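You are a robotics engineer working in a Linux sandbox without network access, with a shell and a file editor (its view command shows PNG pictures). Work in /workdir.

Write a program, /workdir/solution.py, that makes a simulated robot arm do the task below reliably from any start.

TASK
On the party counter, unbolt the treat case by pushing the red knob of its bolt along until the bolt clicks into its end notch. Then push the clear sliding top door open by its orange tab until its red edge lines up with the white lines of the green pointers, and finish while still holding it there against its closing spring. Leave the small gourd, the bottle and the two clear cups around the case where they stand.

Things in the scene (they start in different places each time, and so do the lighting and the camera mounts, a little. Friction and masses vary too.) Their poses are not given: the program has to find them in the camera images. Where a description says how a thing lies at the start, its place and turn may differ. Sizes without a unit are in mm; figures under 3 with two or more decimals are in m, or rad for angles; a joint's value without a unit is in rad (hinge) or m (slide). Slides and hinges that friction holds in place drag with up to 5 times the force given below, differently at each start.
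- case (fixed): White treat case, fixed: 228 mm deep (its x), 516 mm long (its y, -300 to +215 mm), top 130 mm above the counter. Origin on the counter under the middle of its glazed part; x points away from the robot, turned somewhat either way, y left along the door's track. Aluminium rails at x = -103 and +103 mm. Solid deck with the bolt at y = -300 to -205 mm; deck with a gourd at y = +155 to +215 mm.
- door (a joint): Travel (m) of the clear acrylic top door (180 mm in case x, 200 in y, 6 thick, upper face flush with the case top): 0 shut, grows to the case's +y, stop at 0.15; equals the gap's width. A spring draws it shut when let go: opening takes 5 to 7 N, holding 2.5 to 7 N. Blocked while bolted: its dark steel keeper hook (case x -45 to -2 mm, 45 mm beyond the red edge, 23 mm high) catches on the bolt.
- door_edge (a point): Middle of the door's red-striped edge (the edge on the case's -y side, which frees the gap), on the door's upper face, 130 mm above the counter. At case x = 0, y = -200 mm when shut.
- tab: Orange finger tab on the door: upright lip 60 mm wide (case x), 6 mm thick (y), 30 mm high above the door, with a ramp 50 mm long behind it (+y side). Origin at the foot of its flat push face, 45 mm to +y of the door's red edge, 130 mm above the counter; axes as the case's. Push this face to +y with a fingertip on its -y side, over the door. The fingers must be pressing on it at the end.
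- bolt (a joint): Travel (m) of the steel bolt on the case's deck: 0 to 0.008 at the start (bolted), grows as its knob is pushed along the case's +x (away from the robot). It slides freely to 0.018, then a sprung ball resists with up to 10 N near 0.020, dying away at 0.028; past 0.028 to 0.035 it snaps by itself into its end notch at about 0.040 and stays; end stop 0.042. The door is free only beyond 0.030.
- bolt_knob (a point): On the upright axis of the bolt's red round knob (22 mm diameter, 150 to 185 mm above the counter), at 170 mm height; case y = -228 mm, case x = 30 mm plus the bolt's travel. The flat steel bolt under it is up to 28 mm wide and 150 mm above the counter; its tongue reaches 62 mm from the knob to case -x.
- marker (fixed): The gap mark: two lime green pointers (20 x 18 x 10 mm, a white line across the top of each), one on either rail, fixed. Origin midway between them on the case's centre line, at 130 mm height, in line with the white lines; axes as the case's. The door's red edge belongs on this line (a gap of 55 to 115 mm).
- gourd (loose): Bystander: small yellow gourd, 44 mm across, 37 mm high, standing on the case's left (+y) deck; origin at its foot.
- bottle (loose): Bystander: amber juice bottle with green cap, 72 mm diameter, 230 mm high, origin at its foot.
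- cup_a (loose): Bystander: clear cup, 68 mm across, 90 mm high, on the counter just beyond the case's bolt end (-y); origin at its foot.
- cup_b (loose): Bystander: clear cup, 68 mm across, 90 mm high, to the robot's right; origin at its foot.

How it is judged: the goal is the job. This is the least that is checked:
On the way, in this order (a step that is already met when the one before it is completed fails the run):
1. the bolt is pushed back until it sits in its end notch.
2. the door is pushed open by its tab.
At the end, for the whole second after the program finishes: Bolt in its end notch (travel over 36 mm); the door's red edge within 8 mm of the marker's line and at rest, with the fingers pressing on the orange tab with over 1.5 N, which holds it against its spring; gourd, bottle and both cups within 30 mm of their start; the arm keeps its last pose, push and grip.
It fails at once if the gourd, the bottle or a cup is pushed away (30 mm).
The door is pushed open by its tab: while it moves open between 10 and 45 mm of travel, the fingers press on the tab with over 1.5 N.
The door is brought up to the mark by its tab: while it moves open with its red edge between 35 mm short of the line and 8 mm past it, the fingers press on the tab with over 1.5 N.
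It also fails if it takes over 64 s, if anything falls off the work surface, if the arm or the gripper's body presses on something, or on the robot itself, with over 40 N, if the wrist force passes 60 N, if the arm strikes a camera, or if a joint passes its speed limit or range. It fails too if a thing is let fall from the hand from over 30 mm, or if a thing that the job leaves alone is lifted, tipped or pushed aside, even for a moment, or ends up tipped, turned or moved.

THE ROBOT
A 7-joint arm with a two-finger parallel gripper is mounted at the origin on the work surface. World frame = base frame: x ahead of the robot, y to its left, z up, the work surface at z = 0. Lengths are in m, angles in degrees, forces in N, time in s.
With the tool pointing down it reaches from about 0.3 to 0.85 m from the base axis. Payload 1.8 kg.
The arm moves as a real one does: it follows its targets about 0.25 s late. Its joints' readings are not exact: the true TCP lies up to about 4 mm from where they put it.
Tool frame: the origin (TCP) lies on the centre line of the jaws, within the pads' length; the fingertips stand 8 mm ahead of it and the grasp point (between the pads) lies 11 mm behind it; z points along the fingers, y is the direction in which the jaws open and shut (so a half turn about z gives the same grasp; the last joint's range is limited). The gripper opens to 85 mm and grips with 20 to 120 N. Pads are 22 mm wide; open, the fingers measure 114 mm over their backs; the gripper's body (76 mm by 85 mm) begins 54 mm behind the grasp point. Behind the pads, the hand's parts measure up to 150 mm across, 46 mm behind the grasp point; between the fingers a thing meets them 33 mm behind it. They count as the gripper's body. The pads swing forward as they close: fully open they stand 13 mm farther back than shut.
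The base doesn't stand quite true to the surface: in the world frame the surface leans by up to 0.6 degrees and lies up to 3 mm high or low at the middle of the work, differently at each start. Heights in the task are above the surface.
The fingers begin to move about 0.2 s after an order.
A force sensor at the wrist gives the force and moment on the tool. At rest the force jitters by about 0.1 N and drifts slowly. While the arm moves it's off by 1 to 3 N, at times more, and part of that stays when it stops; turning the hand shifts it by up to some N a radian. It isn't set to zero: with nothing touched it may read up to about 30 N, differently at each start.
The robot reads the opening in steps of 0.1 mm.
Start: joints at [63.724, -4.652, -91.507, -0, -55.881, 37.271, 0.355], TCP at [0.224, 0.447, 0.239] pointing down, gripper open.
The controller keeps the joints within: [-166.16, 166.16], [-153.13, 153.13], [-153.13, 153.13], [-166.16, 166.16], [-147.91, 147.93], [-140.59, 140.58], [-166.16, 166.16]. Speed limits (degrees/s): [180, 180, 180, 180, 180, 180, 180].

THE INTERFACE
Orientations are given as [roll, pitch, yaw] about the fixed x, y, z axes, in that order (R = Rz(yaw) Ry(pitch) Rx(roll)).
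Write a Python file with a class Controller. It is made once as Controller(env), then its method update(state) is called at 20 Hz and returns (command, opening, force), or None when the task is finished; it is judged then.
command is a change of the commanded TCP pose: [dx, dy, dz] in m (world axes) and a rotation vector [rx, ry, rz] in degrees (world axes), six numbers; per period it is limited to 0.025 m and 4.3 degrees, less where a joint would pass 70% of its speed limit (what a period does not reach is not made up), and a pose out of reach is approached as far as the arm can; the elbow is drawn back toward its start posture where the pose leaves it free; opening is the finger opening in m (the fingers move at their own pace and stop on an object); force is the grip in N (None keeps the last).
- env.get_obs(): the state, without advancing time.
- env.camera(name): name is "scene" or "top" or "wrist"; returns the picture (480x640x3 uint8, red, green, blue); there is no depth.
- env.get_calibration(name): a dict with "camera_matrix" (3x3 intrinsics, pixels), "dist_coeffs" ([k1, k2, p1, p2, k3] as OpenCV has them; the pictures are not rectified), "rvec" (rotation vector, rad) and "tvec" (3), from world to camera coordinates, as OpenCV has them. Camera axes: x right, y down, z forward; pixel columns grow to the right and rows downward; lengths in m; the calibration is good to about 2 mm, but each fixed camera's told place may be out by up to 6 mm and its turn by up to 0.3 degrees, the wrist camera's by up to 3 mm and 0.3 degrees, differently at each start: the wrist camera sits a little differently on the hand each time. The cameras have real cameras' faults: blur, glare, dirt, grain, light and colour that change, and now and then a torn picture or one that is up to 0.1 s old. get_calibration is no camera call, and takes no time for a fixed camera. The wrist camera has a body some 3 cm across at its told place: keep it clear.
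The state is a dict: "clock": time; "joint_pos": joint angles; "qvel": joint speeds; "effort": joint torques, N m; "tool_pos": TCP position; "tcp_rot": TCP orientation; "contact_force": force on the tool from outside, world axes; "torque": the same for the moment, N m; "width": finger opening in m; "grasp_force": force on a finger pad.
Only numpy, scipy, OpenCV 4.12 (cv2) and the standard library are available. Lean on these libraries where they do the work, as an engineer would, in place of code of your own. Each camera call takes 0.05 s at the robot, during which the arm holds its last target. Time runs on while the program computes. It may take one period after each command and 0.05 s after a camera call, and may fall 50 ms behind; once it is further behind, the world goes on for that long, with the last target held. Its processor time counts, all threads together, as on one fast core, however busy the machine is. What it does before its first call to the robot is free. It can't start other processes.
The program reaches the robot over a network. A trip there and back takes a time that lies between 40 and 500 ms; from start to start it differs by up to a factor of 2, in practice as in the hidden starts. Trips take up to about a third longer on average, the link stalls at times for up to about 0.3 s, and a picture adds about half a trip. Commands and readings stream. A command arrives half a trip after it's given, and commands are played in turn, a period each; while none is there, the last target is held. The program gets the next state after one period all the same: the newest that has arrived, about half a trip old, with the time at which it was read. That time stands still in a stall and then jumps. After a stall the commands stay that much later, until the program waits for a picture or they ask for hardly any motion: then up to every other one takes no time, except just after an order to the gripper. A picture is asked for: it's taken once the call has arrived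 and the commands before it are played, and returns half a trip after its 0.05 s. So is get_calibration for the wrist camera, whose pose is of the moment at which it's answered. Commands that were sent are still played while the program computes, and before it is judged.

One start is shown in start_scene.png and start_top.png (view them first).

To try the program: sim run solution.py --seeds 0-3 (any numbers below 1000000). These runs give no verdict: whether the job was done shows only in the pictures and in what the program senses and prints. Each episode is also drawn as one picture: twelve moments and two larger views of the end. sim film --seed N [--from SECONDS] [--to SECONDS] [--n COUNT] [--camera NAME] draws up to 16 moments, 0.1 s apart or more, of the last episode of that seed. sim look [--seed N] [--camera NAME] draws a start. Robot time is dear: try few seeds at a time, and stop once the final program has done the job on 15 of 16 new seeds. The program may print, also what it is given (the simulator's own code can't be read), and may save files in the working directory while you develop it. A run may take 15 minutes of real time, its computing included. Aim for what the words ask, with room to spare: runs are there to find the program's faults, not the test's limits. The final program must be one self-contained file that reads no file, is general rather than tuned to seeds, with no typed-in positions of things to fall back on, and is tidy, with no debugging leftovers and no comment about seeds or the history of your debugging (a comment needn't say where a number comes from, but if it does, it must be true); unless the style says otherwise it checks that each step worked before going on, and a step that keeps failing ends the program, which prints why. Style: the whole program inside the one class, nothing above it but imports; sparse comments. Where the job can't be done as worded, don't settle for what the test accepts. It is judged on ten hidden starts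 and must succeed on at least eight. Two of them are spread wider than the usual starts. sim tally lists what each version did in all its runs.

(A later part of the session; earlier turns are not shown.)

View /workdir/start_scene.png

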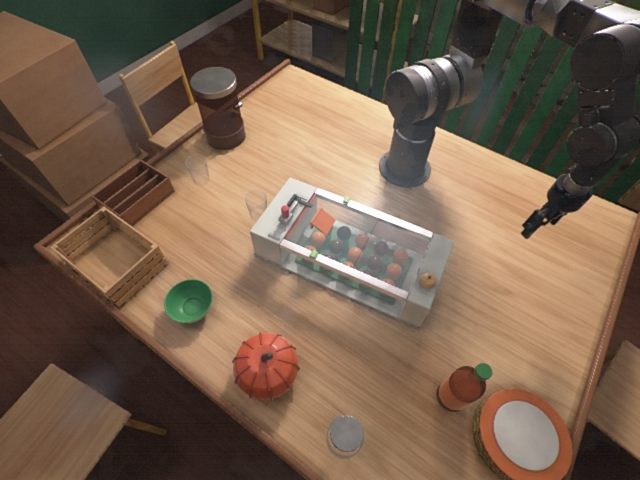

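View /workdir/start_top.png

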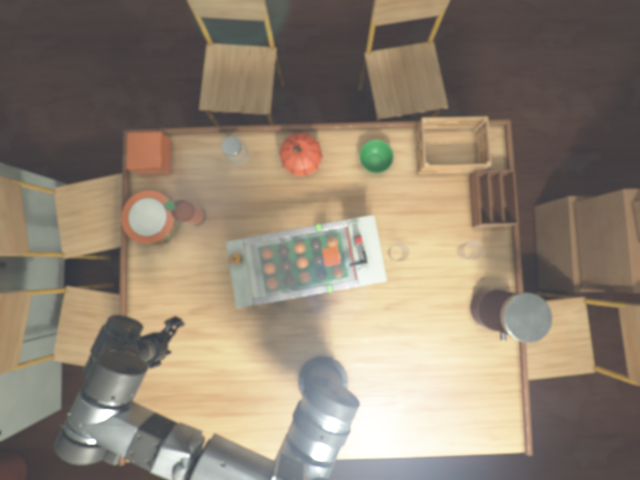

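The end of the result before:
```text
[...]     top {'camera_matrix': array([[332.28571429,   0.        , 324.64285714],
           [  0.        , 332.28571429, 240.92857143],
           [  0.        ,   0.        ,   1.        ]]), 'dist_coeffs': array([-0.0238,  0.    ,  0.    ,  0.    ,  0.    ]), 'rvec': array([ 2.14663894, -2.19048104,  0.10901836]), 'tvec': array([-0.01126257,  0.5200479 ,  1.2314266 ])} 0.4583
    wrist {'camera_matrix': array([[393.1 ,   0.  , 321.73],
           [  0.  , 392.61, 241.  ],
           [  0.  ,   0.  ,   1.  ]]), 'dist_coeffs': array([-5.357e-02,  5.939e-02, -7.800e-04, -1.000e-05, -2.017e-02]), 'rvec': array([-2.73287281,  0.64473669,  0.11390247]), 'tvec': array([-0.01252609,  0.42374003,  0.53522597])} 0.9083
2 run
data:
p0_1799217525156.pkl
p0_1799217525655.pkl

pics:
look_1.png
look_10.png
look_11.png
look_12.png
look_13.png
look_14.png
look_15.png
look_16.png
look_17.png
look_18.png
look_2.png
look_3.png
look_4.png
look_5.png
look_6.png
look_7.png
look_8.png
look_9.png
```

```bash
cd /workdir; cat > dev/a.py <<'E'
import pickle,glob,numpy as np,cv2
from scipy.spatial.transform import Rotation as R
np.set_printoptions(precision=4,suppress=True)
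for f in sorted(glob.glob('data/p0_*')):
    d=pickle.load(open(f,'rb')); o=d['obs']; print(o)
    for c in ('scene','top','wrist'):
        k=d[c][1]; Rc=R.from_rotvec(k['rvec']).as_matrix(); C=-Rc.T@k['tvec']; print(c,C,Rc[2])
    Rt=R.from_euler('xyz',o['tcp_rot'],degrees=True).as_matrix()
    print(Rt.T@(C-o['tool_pos'])); print(Rt.T@Rc.T)
    im=d['wrist'][0]; print(im.mean((0,1)),im.max())
E
python3 dev/a.py; python3 -c "
import cv2,numpy as np
a=cv2.imread('pics/look_18.png').astype(float);b=cv2.imread('pics/look_6.png').astype(float)
print(a.mean((0,1)),b.mean((0,1)))
cv2.imwrite('m1.png',np.clip(np.hstack([a*6,b*5]),0,255).astype('uint8'))"
```

View /workdir/m1.png

```text
{'clock': 0.9083, 'joint_pos': array([ 63.7301,  -4.3421, -92.1902,   0.0775, -55.9908,  37.2642,
         0.3552]), 'qvel': array([ 0.0275, -0.0927,  0.1484, -0.0531,  0.0233, -0.0379,  0.0391]), 'effort': array([ -0.2922, -33.6266,  36.952 ,  -1.7726,   2.1685,   0.0312,
         0.0232]), 'tool_pos': array([0.2208, 0.4417, 0.2302]), 'tcp_rot': array([-179.9294,    1.1035,   63.3793]), 'contact_force': array([ 1.4508, -8.9164, -4.3423]), 'torque': array([-0.0947,  0.048 , -0.1192]), 'grasp_force': 0.0, 'width': 0.085407}
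scene [0.9892 0.283  0.9727] [-0.4702 -0.2838 -0.8357]
top [ 0.3921 -0.022   1.2778] [ 0.1015  0.0002 -0.9948]
wrist [0.2706 0.5114 0.3626] [-0.1513 -0.2983 -0.9424]
[ 0.0819  0.0131 -0.1341]
[[ 0.0009 -0.9487 -0.3163]
 [ 1.      0.0011 -0.0005]
 [ 0.0008 -0.3163  0.9487]]
[26.8876 17.7808 11.0935] 60
{'clock': 1.0083, 'joint_pos': array([ 63.7242,  -4.3248, -92.2103,   0.0787, -55.9994,  37.2649,
         0.3553]), 'qvel': array([-0.0923,  0.0713, -0.0084,  0.0451,  0.0269,  0.0531, -0.016 ]), 'effort': array([ -0.0401, -34.0974,  36.9167,  -1.7329,   2.0876,   0.0649,
         0.0044]), 'tool_pos': array([0.2208, 0.4415, 0.2298]), 'tcp_rot': array([-179.9285,    1.1503,   63.3734]), 'contact_force': array([  5.0847,   9.8295, -16.9079]), 'torque': array([ 0.2336, -0.2961, -0.1039]), 'grasp_force': 0.0, 'width': 0.085407}
scene [0.9785 0.2982 1.0197] [-0.4481 -0.2978 -0.8429]
top [ 0.3992 -0.0402  1.2585] [ 0.1001  0.0028 -0.995 ]
wrist [0.2705 0.5112 0.3622] [-0.1517 -0.299  -0.9421]
[ 0.0819  0.0131 -0.1341]
[[ 0.0009 -0.9487 -0.3163]
 [ 1.      0.0011 -0.0005]
 [ 0.0008 -0.3163  0.9487]]
[164.1085 129.3976  99.234 ] 255
[11.4197819  18.45511068 25.61963542] [11.25224609 17.98030599 27.14892253]
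```

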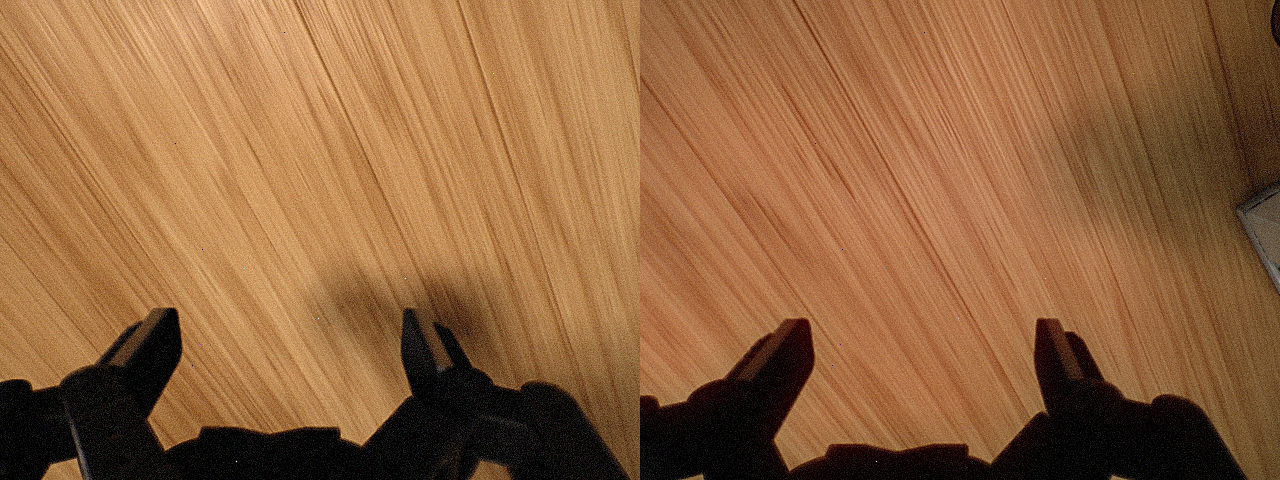

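```bash
cd /workdir; mkdir -p looks; for s in $(seq 0 29); do for c in scene top; do p=$(sim look --seed $s --camera $c | awk '{print $2}'); mv $p looks/${c}_$s.png; done; done
cat > dev/rect.py <<'E'
import pickle,glob,numpy as np,cv2
d=pickle.load(open(sorted(glob.glob('data/p0_*'))[1],'rb'))
def rect(im,k,res=0.004):
    xs=np.arange(0.15,0.95,res); ys=np.arange(-0.55,0.55,res)
    X,Y=np.meshgrid(xs,ys,indexing='ij')
    P=np.stack([X,Y,0*X+0.13],-1).reshape(-1,3)
    uv=cv2.projectPoints(P,k['rvec'],k['tvec'],k['camera_matrix'],k['dist_coeffs'])[0].reshape(*X.shape,2).astype('f4')
    return cv2.remap(im,uv,None,cv2.INTER_LINEAR)
for c in ('top','scene'):
    I=[rect(cv2.imread(f'looks/{c}_{s}.png'),d[c][1]) for s in range(30)]
    cv2.imwrite(f'm_{c}.png',np.vstack([np.hstack(I[i*6:i*6+6]) for i in range(5)]))
E
python3 dev/rect.py
```

View /workdir/m_top.png

View /workdir/m_scene.png

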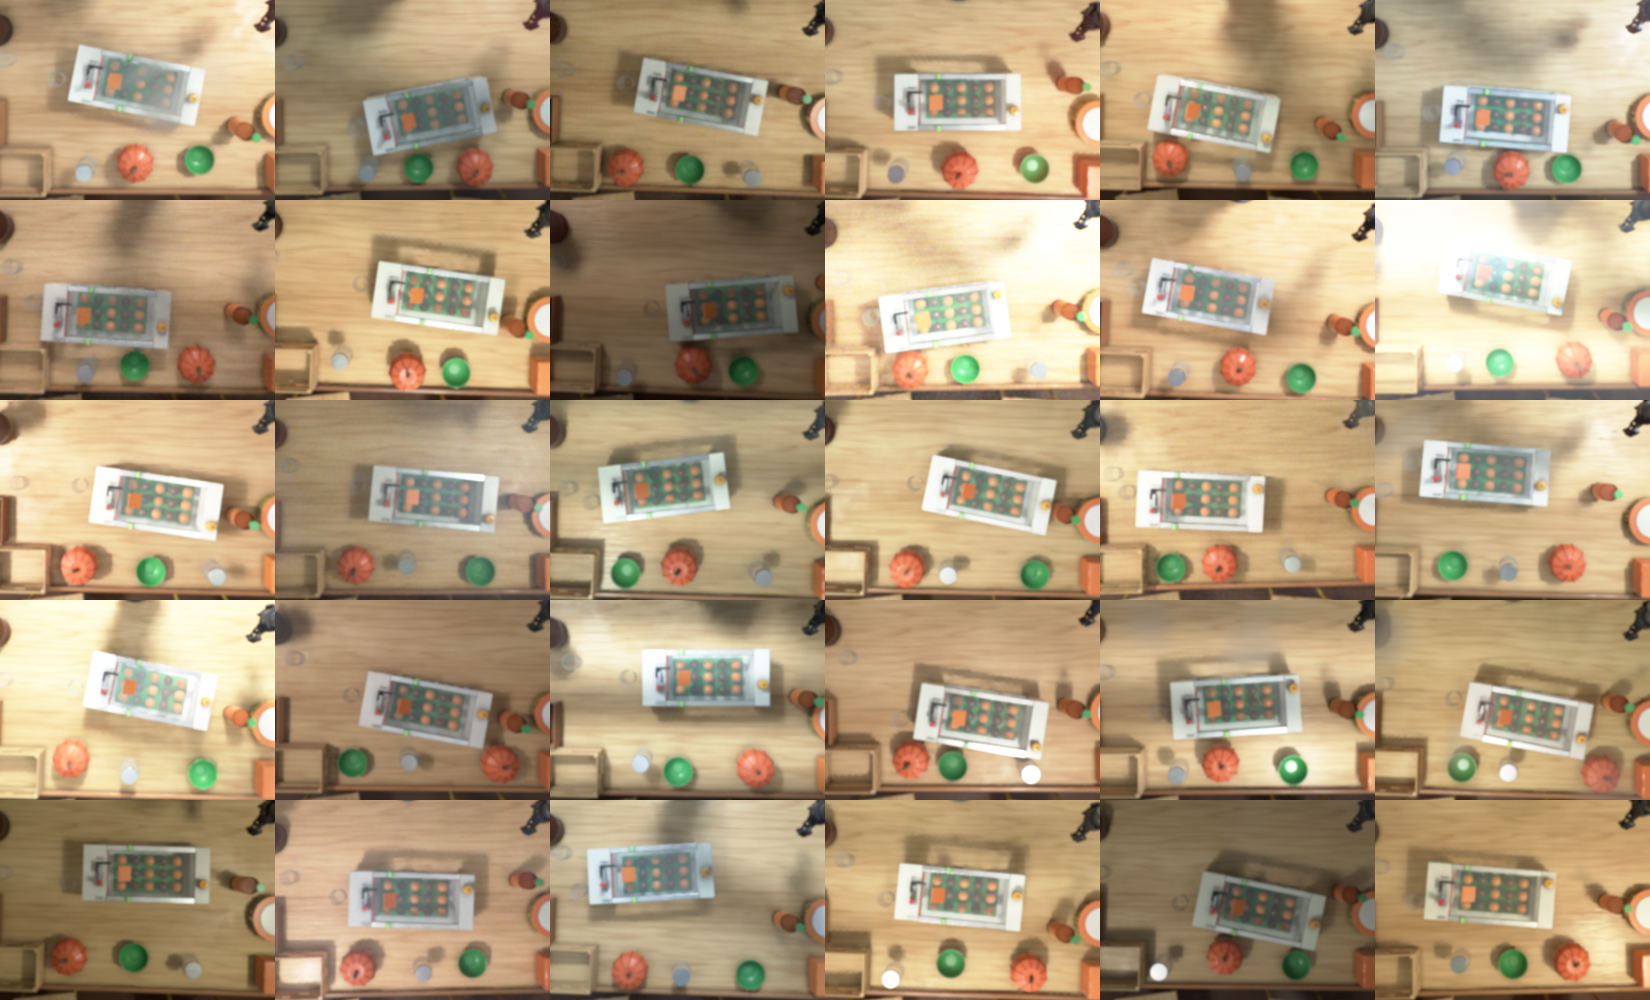

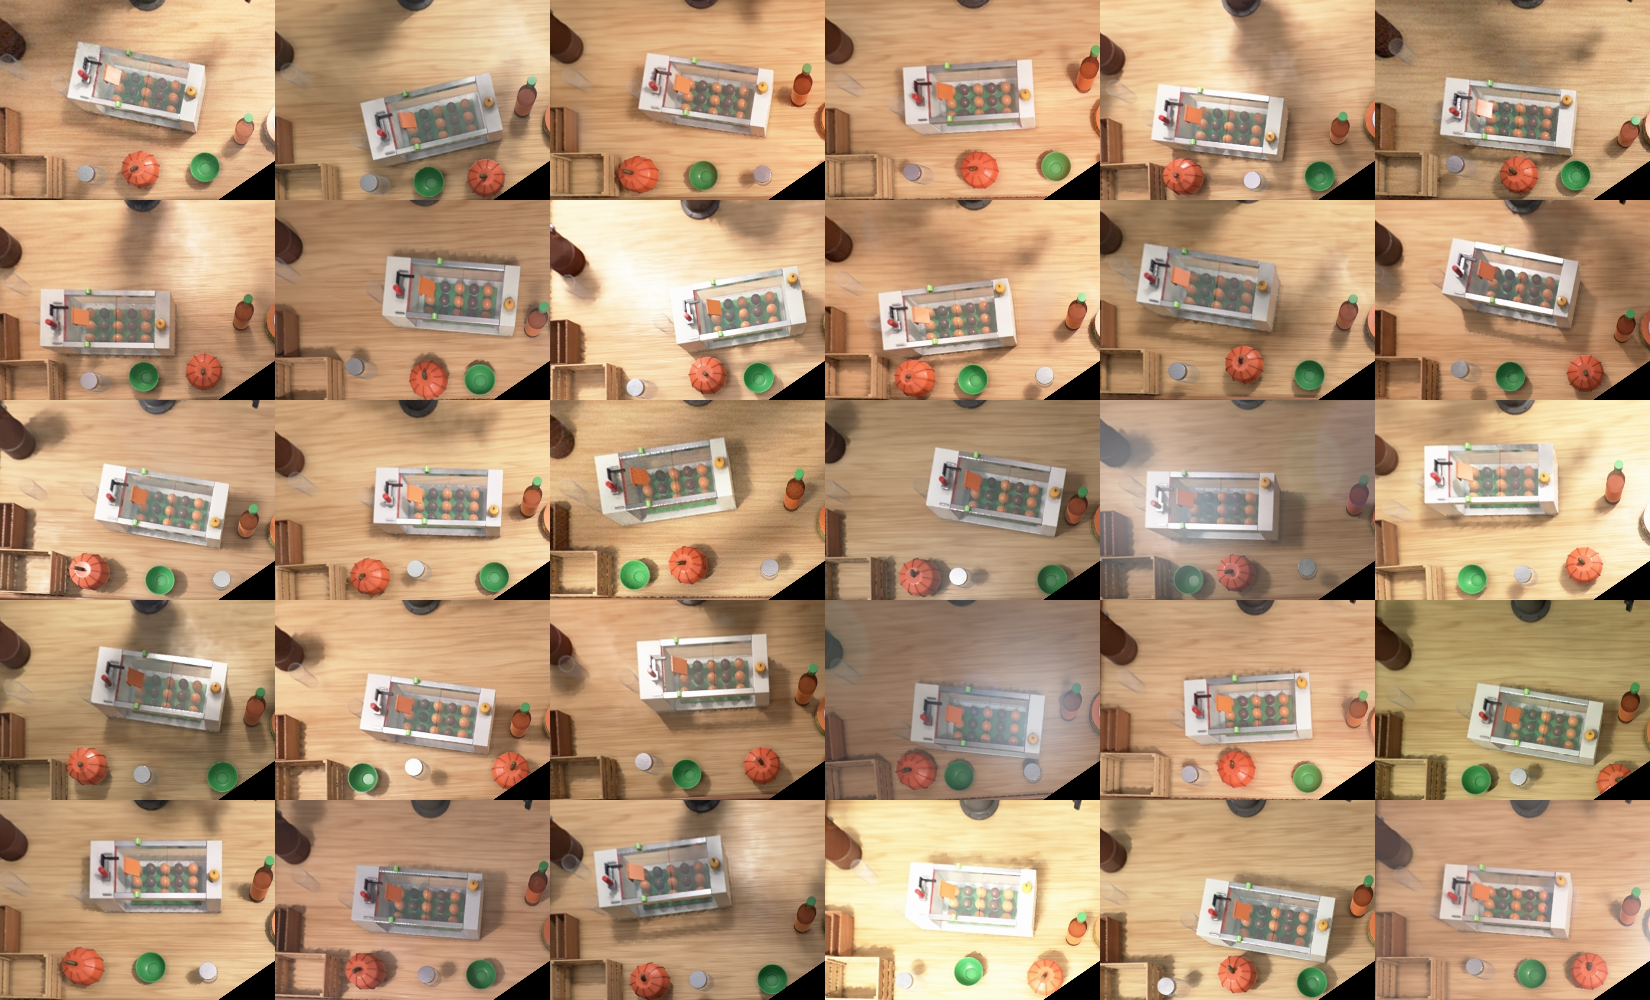

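```bash
cd /workdir; cat > dev/coarse.py <<'E'
import pickle,glob,numpy as np,cv2,time
d=pickle.load(open(sorted(glob.glob('data/p0_*'))[1],'rb'))
res=0.004
xs=np.arange(0.05,1.0,res); ys=np.arange(-0.65,0.65,res)
def rect(im,k):
    X,Y=np.meshgrid(xs,ys,indexing='ij')
    P=np.stack([X,Y,0*X+0.13],-1).reshape(-1,3)
    uv=cv2.projectPoints(P,k['rvec'],k['tvec'],k['camera_matrix'],k['dist_coeffs'])[0].reshape(*X.shape,2).astype('f4')
    return cv2.remap(im,uv,None,cv2.INTER_LINEAR,borderMode=cv2.BORDER_REPLICATE)
def feats(im):
    l=np.log(im.astype('f4')+20)
    f=np.dstack([l.mean(2)*0.5,l[...,2]-l[...,1],l[...,1]-l[...,0]]) # BGR here
    return cv2.GaussianBlur(f,(0,0),1.2)-cv2.GaussianBlur(f,(0,0),8)
def templ(yaw):
    n=(130,190); s=4
    im=np.zeros((n[0]*s,n[1]*s,3),'u1'); im[:]=(210,170,125)[::-1]
    c,sn=np.cos(yaw),np.sin(yaw)
    for x0,x1,y0,y1,col in [(-114,114,-300,215,(215,215,210)),(-92,92,-200,155,(150,145,135)),(-60,60,-140,130,(115,125,95)),
        (-90,90,-200,-193,(190,70,60)),(-30,30,-155,-100,(235,125,65)),(-45,-33,-245,-195,(60,60,60)),(-45,20,-243,-222,(90,90,90)),(23,50,-240,-217,(190,50,50))]:
        p=np.array([[x0,y0],[x1,y0],[x1,y1],[x0,y1]])*1e-3@np.array([[c,sn],[-sn,c]])
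        q=(p/res+np.array(n)/2)*s
        cv2.fillConvexPoly(im,np.int32(q[:,::-1]),col[::-1])
    im=cv2.resize(im,n[::-1],interpolation=cv2.INTER_AREA)
    return im
yaws=np.radians(np.arange(-32,33,2))
T=[]
for y in yaws:
    t=feats(templ(y)); T.append(t[15:-15,8:-8])
out=[]
for s in range(30):
    t0=time.process_time();r=[];row=[]
    for c in ('top','scene'):
        im=rect(cv2.imread(f'looks/{c}_{s}.png'),d[c][1]); f=feats(im)
        S=np.array([cv2.matchTemplate(f,t,cv2.TM_CCOEFF_NORMED) for t in T])
        k,i,j=np.unravel_index(S.argmax(),S.shape)
        S2=S.max(0).copy(); S2[max(i-10,0):i+10,max(j-10,0):j+10]=0
        x,y=xs[i+50],ys[j+87]
        row.append(f'{c} {x:.3f} {y:.3f} {np.degrees(yaws[k]):4.0f} s={S.max():.2f}/{S2.max():.2f}')
        cc,sn=np.cos(yaws[k]),np.sin(yaws[k])
        p=np.array([[-114,-300],[114,-300],[114,215],[-114,215]])*1e-3@np.array([[cc,sn],[-sn,cc]])+[x,y]
        cv2.polylines(im,[np.int32((p-[xs[0],ys[0]])/res)[:,::-1]],True,(255,0,0)); out.append(im[30:-20,30:-30])
    print(s,*row,round(time.process_time()-t0,2))
cv2.imwrite('m1.png',np.vstack([np.hstack(out[i*8:i*8+8]) for i in range(7)]))
E
python3 dev/coarse.py
```

View /workdir/m1.png

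```text
0 top 0.502 0.034  -12 s=0.68/0.36 scene 0.482 0.030  -12 s=0.29/0.20 4.06
1 top 0.606 0.110   12 s=0.55/0.30 scene 0.606 0.106   12 s=0.43/0.30 3.72
2 top 0.546 0.094  -10 s=0.57/0.25 scene 0.514 0.110  -10 s=0.40/0.29 3.06
3 top 0.558 0.022    0 s=0.62/0.28 scene 0.514 0.062    2 s=0.42/0.30 2.99
4 top 0.614 -0.050  -10 s=0.57/0.30 scene 0.630 -0.042   -8 s=0.47/0.26 2.83
5 top 0.630 0.010   -4 s=0.51/0.25 scene 0.602 0.018   -6 s=0.26/0.19 3.74
6 top 0.618 -0.086   -4 s=0.55/0.27 scene 0.626 -0.094   -2 s=0.43/0.21 3.71
7 top 0.550 0.146   -8 s=0.60/0.28 scene 0.514 0.186   -6 s=0.40/0.30 3.58
8 top 0.582 0.218    4 s=0.55/0.26 scene 0.562 0.234   10 s=0.41/0.30 3.74
9 top 0.610 -0.030    8 s=0.48/0.23 scene 0.602 -0.034    6 s=0.31/0.22 3.48
10 top 0.542 -0.074  -10 s=0.66/0.31 scene 0.486 -0.098  -10 s=0.34/0.24 4.45
11 top 0.462 0.010  -10 s=0.43/0.21 scene 0.466 0.030  -12 s=0.47/0.24 3.96
12 top 0.570 0.114   -8 s=0.59/0.26 scene 0.562 0.134  -10 s=0.45/0.28 3.86
13 top 0.550 0.126   -6 s=0.58/0.28 scene 0.534 0.142   -2 s=0.39/0.27 3.81
14 top 0.498 -0.054    6 s=0.60/0.29 scene 0.442 -0.062    8 s=0.45/0.26 3.48
15 top 0.542 0.150  -12 s=0.56/0.23 scene 0.498 0.166  -10 s=0.37/0.25 3.64
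16 top 0.558 -0.106   -2 s=0.63/0.28 scene 0.554 -0.070   -2 s=0.38/0.18 2.86
17 top 0.446 -0.070   -4 s=0.61/0.29 scene 0.442 -0.058    0 s=0.31/0.22 2.95
18 top 0.526 0.094  -12 s=0.59/0.28 scene 0.486 0.122   -8 s=0.46/0.28 4.03
19 top 0.598 0.094  -10 s=0.58/0.26 scene 0.594 0.098   -8 s=0.45/0.26 4.41
20 top 0.462 0.114    0 s=0.58/0.28 scene 0.414 0.102    2 s=0.45/0.22 4.41
21 top 0.638 0.114   -8 s=0.52/0.25 scene 0.622 0.094   -6 s=0.41/0.29 3.36
22 top 0.578 0.034    4 s=0.58/0.26 scene 0.562 0.078    2 s=0.44/0.34 2.8
23 top 0.638 0.098  -10 s=0.56/0.26 scene 0.638 0.130  -10 s=0.44/0.25 3.1
24 top 0.450 0.078   -2 s=0.58/0.25 scene 0.426 0.106   -2 s=0.43/0.23 3.16
25 top 0.554 0.038   -2 s=0.57/0.26 scene 0.542 0.058   -6 s=0.44/0.31 3.0
26 top 0.438 -0.106    4 s=0.65/0.34 scene 0.430 -0.074    6 s=0.43/0.21 3.66
27 top 0.542 0.030   -6 s=0.63/0.28 scene 0.530 0.074   -6 s=0.44/0.30 2.89
28 top 0.602 0.130  -10 s=0.52/0.23 scene 0.622 0.146  -10 s=0.45/0.24 2.98
29 top 0.534 -0.050   -4 s=0.60/0.27 scene 0.534 0.006   -6 s=0.42/0.30 3.24
```

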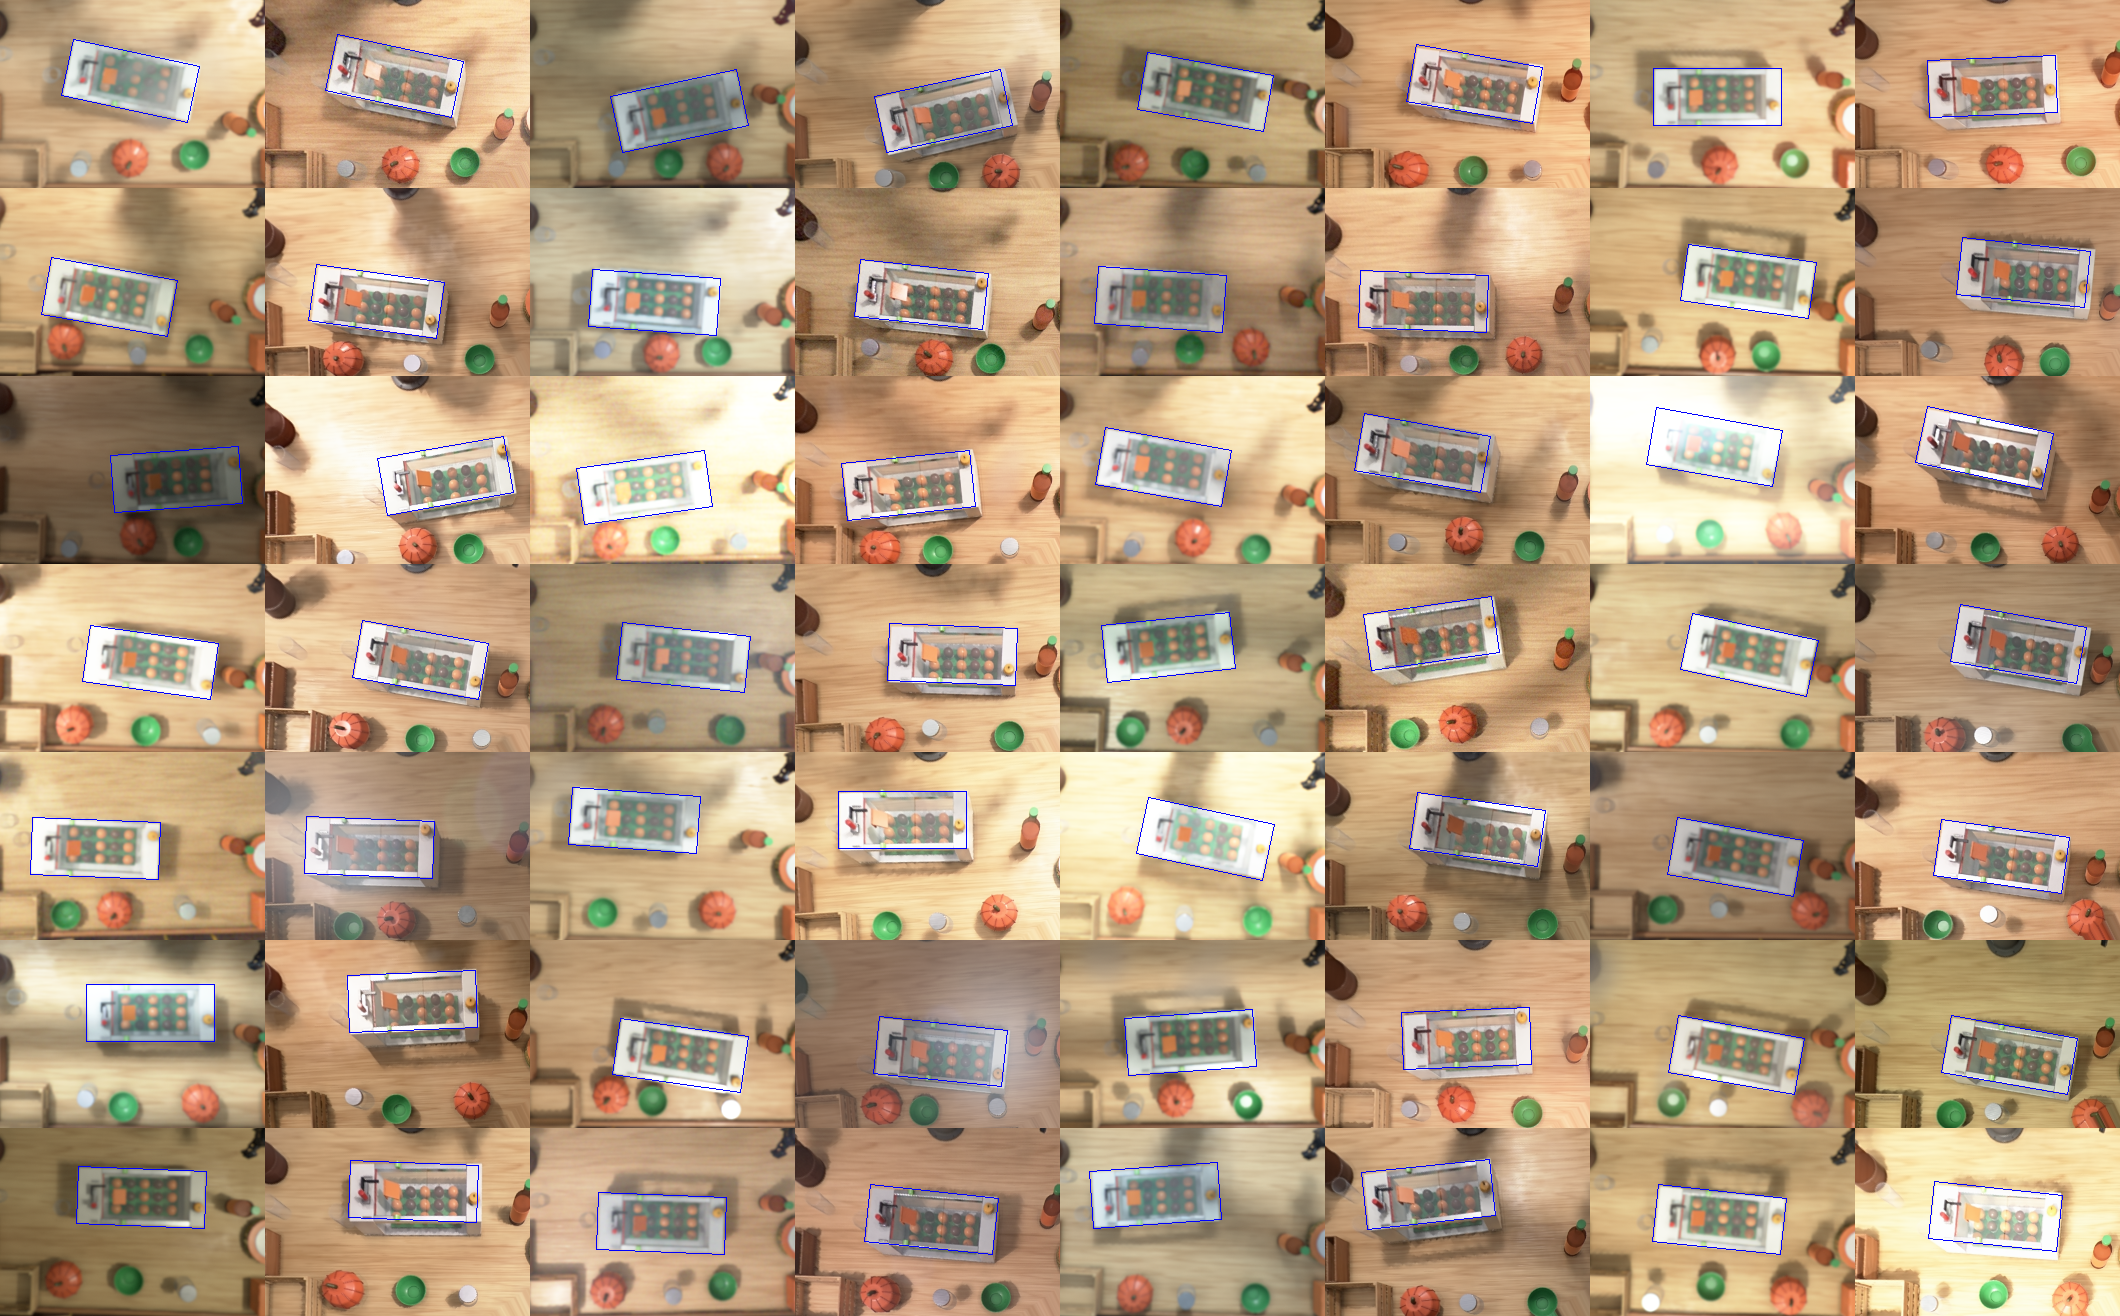

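```bash
cd /workdir; cat > dev/p1.py <<'E'
import numpy as np, cv2, pickle, time
from scipy.spatial.transform import Rotation
class Controller:
    TOP = 0.130
    def __init__(self, env):
        cv2.setNumThreads(1)
        self.env=env; self.log=[]; self.pics=[]
        self.templates = {yaw: self.case_template(yaw) for yaw in np.radians(np.arange(-36, 37, 3))}
        self.script=self.run()
        self.opening=0.0
    def update(self, state):
        self.state=state
        c=next(self.script,None)
        if c is None:
            pickle.dump((self.log,self.pics),open(f'/workdir/data/p1_{int(time.time()*1000)}.pkl','wb'))
            return None
        self.log.append((state,self.cmd_pos.copy()))
        return c,self.opening,40
    @staticmethod
    def contrast(image):
        log = np.log(image.astype(np.float32) + 20)
        f = np.dstack([0.5 * log.mean(2), log[..., 0] - log[..., 1], log[..., 1] - log[..., 2]])
        return cv2.GaussianBlur(f, (0, 0), 0.8) - cv2.GaussianBlur(f, (0, 0), 5)
    def case_template(self, yaw):
        image = np.full((780, 900, 3), (210, 170, 125), np.uint8)
        turn = Rotation.from_euler("z", yaw).as_matrix()[:2, :2]
        for x0,x1,y0,y1,col in [(-114,114,-300,215,(215,215,210)),(-92,92,-200,155,(150,145,135)),(-60,60,-140,130,(115,125,95)),
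        (-90,90,-200,-193,(190,70,60)),(-30,30,-155,-100,(235,125,65)),(-45,-33,-245,-195,(60,60,60)),(-45,20,-243,-222,(90,90,90)),(23,50,-240,-217,(190,50,50))]:
            p = np.array([[x0,y0],[x1,y0],[x1,y1],[x0,y1]]) @ turn.T + (390, 450)
            cv2.fillConvexPoly(image, np.int32(p[:, ::-1]), col)
        return self.contrast(cv2.resize(image, (150,130), interpolation=cv2.INTER_AREA))[25:-25, 17:-17]
    def coarse(self):
        xs,ys=np.arange(0.05,1.0,0.006),np.arange(-0.66,0.72,0.006)
        X,Y=np.meshgrid(xs,ys,indexing='ij'); P=np.dstack([X,Y,0*X+self.TOP])
        S=0
        for c in ('top','scene'):
            im,k=self.env.camera(c),self.env.get_calibration(c); self.pics.append((c,im,k,self.state))
            uv=cv2.projectPoints(P.reshape(-1,3),k['rvec'],k['tvec'],k['camera_matrix'],k['dist_coeffs'])[0].reshape(*X.shape,2).astype('f4')
            f=self.contrast(cv2.remap(cv2.GaussianBlur(im,(0,0),0.8),uv,None,cv2.INTER_LINEAR,borderMode=cv2.BORDER_REPLICATE))
            s=np.array([cv2.matchTemplate(f,t,cv2.TM_CCOEFF_NORMED) for t in self.templates.values()]); S=S+s
        k,i,j=np.unravel_index(S.argmax(),S.shape)
        self.yaw=list(self.templates)[k]; self.org=np.array([xs[i+40]-0.003,ys[j+58]-0.003,0]); print(self.org,np.degrees(self.yaw),S.max())
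        self.pics.append(('case',self.org,self.yaw,None))
    def W(self,p): return self.org+Rotation.from_euler('z',self.yaw).apply(p)
    def wait(self,t):
        for _ in range(int(t*20)): yield np.zeros(6)
    def move(self,p,yaw,v=0.25):
        R=Rotation.from_euler('xyz',[np.pi,0,yaw]); d=p-self.cmd_pos; r=(R*self.cmd_rot.inv()).as_rotvec(degrees=True)
        n=int(max(np.linalg.norm(d)/v,np.linalg.norm(r)/55,0.4)*20*1.5)
        u=np.linspace(0,1,n+1); u=u*u*(3-2*u)
        for du in np.diff(u):
            self.cmd_pos=self.cmd_pos+d*du
            yield np.r_[d*du,r*du]
        self.cmd_rot=R
    def snap(self):
        yield from self.wait(0.9)
        s=self.state
        print(round(s['clock'],2),'err',np.round((s['tool_pos']-self.cmd_pos)*1e3,1),np.round(s['tcp_rot'],2),np.round(s['joint_pos']),np.round(s['contact_force'],1))
        self.pics.append(('wrist',self.env.camera('wrist'),self.env.get_calibration('wrist'),s))
    def run(self):
        self.cmd_pos=np.array([0.224,0.447,0.239]); self.cmd_rot=Rotation.from_euler('xyz',[180,0,63.37],degrees=True)
        t=time.process_time(); self.coarse(); print(time.process_time()-t)
        yield from self.move(self.cmd_pos+[0,0,0.09],np.radians(63))
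        yield from self.move(self.W([0,-0.15,0.30]),self.yaw)
        yield from self.snap()
        yield from self.move(self.W([0,-0.228,0.225]),self.yaw)
        yield from self.snap()
        yield from self.move(self.W([0,-0.12,0.27]),self.yaw-np.pi/2)
        yield from self.snap()
        yield from self.move(self.W([0.01,-0.10,0.21]),self.yaw-np.pi/2)
        yield from self.snap()
E
sim run dev/p1.py --seeds 0-3
```

```text
seed 0: ran (16.27 s, 0.9 s of it while the program computed)
  peaks (forces smoothed over 0.04 s; joint_speed as a share of its limit): {'wrist_N': 1.45, 'joint_speed': 0.34}
  printed:
    [0.491 0.033 0.   ] -9.0 0.81837356
    1.9644069460000002
    6.56 err [ 0.  -0.1  0.3] [ 1.7998e+02  1.0000e-02 -8.9900e+00] [-13.  -8. -88.  -0. -59.  42.  -4.] [  9.7   4.7 -16.6]
    8.57 err [0.3 0.1 0.7] [ 1.7998e+02 -2.0000e-02 -8.9700e+00] [-22.  -5. -94.  -0. -56.  36. -14.] [  9.8   4.9 -16.3]
    12.39 err [ 0.2 -0.1  0.1] [-1.7999e+02  1.0000e-02 -9.8990e+01] [-10.  -8. -91.   0. -58.  39.  89.] [  4.5  -1.7 -16.4]
    14.38 err [ 0.2 -0.1  0.6] [-1.7998e+02  1.0000e-02 -9.9010e+01] [ -8.  -6. -96.   0. -56.  34.  91.] [  4.4  -1.9 -16.5]
seed 1: ran (16.09 s, 0.91 s of it while the program computed)
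  peaks (forces smoothed over 0.04 s; joint_speed as a share of its limit): {'wrist_N': 1.42, 'joint_speed': 0.33}
  printed:
    [0.605 0.117 0.   ] 12.000000000000002 0.82622695
    1.975666417
    6.59 err [0.  0.1 0.4] [-180.      0.     12.01] [ -2.  17. -63.  -0. -48.  51. -14.] [-2.1 -9.8 -4.5]
    8.56 err [0.2 0.1 0.7] [ 1.7997e+02 -1.0000e-02  1.2030e+01] [ -9.  21. -66.  -0. -45.  47. -21.] [ -2.1 -10.   -4.4]
    12.32 err [ 0.1 -0.4  0. ] [ 1.7999e+02 -3.0000e-02 -7.8000e+01] [  0.  16. -68.  -0. -48.  48.  78.] [-4.6 -5.1 -4.3]
    14.28 err [ 0.2 -0.2  0.5] [-179.98    0.    -78.01] [  2.  18. -72.   0. -46.  44.  80.] [-4.8 -4.8 -4.2]
seed 2: ran (16.18 s, 0.45 s of it while the program computed)
  peaks (forces smoothed over 0.04 s; joint_speed as a share of its limit): {'wrist_N': 1.44, 'joint_speed': 0.34}
  printed:
    [0.539 0.099 0.   ] -9.0 0.8858142
    1.9798338210000002
    6.01 err [0.  0.2 0.3] [-179.99    0.     -8.98] [ -5.  -2. -83.   0. -56.  43.   4.] [ -2.1  -4.4 -13.9]
    8.12 err [0.4 0.2 0.8] [ 1.7998e+02 -3.0000e-02 -8.9700e+00] [-14.  -1. -90.  -0. -54.  37.  -5.] [ -1.8  -4.3 -13.9]
    12.04 err [ 0.2 -0.4 -0.2] [-1.800e+02 -2.000e-02 -9.898e+01] [ -2.  -2. -85.  -0. -55.  41.  97.] [ -3.   -3.1 -14.2]
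    14.16 err [ 0.2 -0.1  0.7] [-1.7997e+02  2.0000e-02 -9.9010e+01] [  0.   1. -89.   0. -53.  37.  99.] [ -2.9  -2.8 -14.1]
seed 3: ran (16.52 s, 1.17 s of it while the program computed)
  peaks (forces smoothed over 0.04 s; joint_speed as a share of its limit): {'wrist_N': 1.52, 'joint_speed': 0.34}
  printed:
    [0.533 0.051 0.   ] 3.0000000000000004 0.92823184
    2.3627228029999996
    6.86 err [ 0.  -0.1  0.3] [1.7998e+02 1.0000e-02 3.0100e+00] [-10.   3. -78.  -0. -54.  45. -13.] [ 4.7 -1.   0.2]
    8.8 err [0.3 0.2 0.7] [ 1.7998e+02 -2.0000e-02  3.0300e+00] [-18.   7. -82.  -0. -51.  40. -21.] [ 4.7 -1.   0. ]
    12.57 err [ 0.1 -0.3  0.1] [ 1.800e+02 -2.000e-02 -8.699e+01] [ -7.   2. -82.  -0. -54.  42.  80.] [ 3.4 -2.2  0.1]
    14.54 err [ 0.2 -0.1  0.6] [-1.7998e+02  1.0000e-02 -8.7010e+01] [ -5.   4. -87.   0. -52.  38.  82.] [ 3.3 -2.1 -0.1]
seed 0 drawn, picture: /workdir/pics/film_6_0.png
seed 1 drawn, picture: /workdir/pics/film_6_1.png
seed 2 drawn, picture: /workdir/pics/film_6_2.png
seed 3 drawn, picture: /workdir/pics/film_6_3.png
4 run
```

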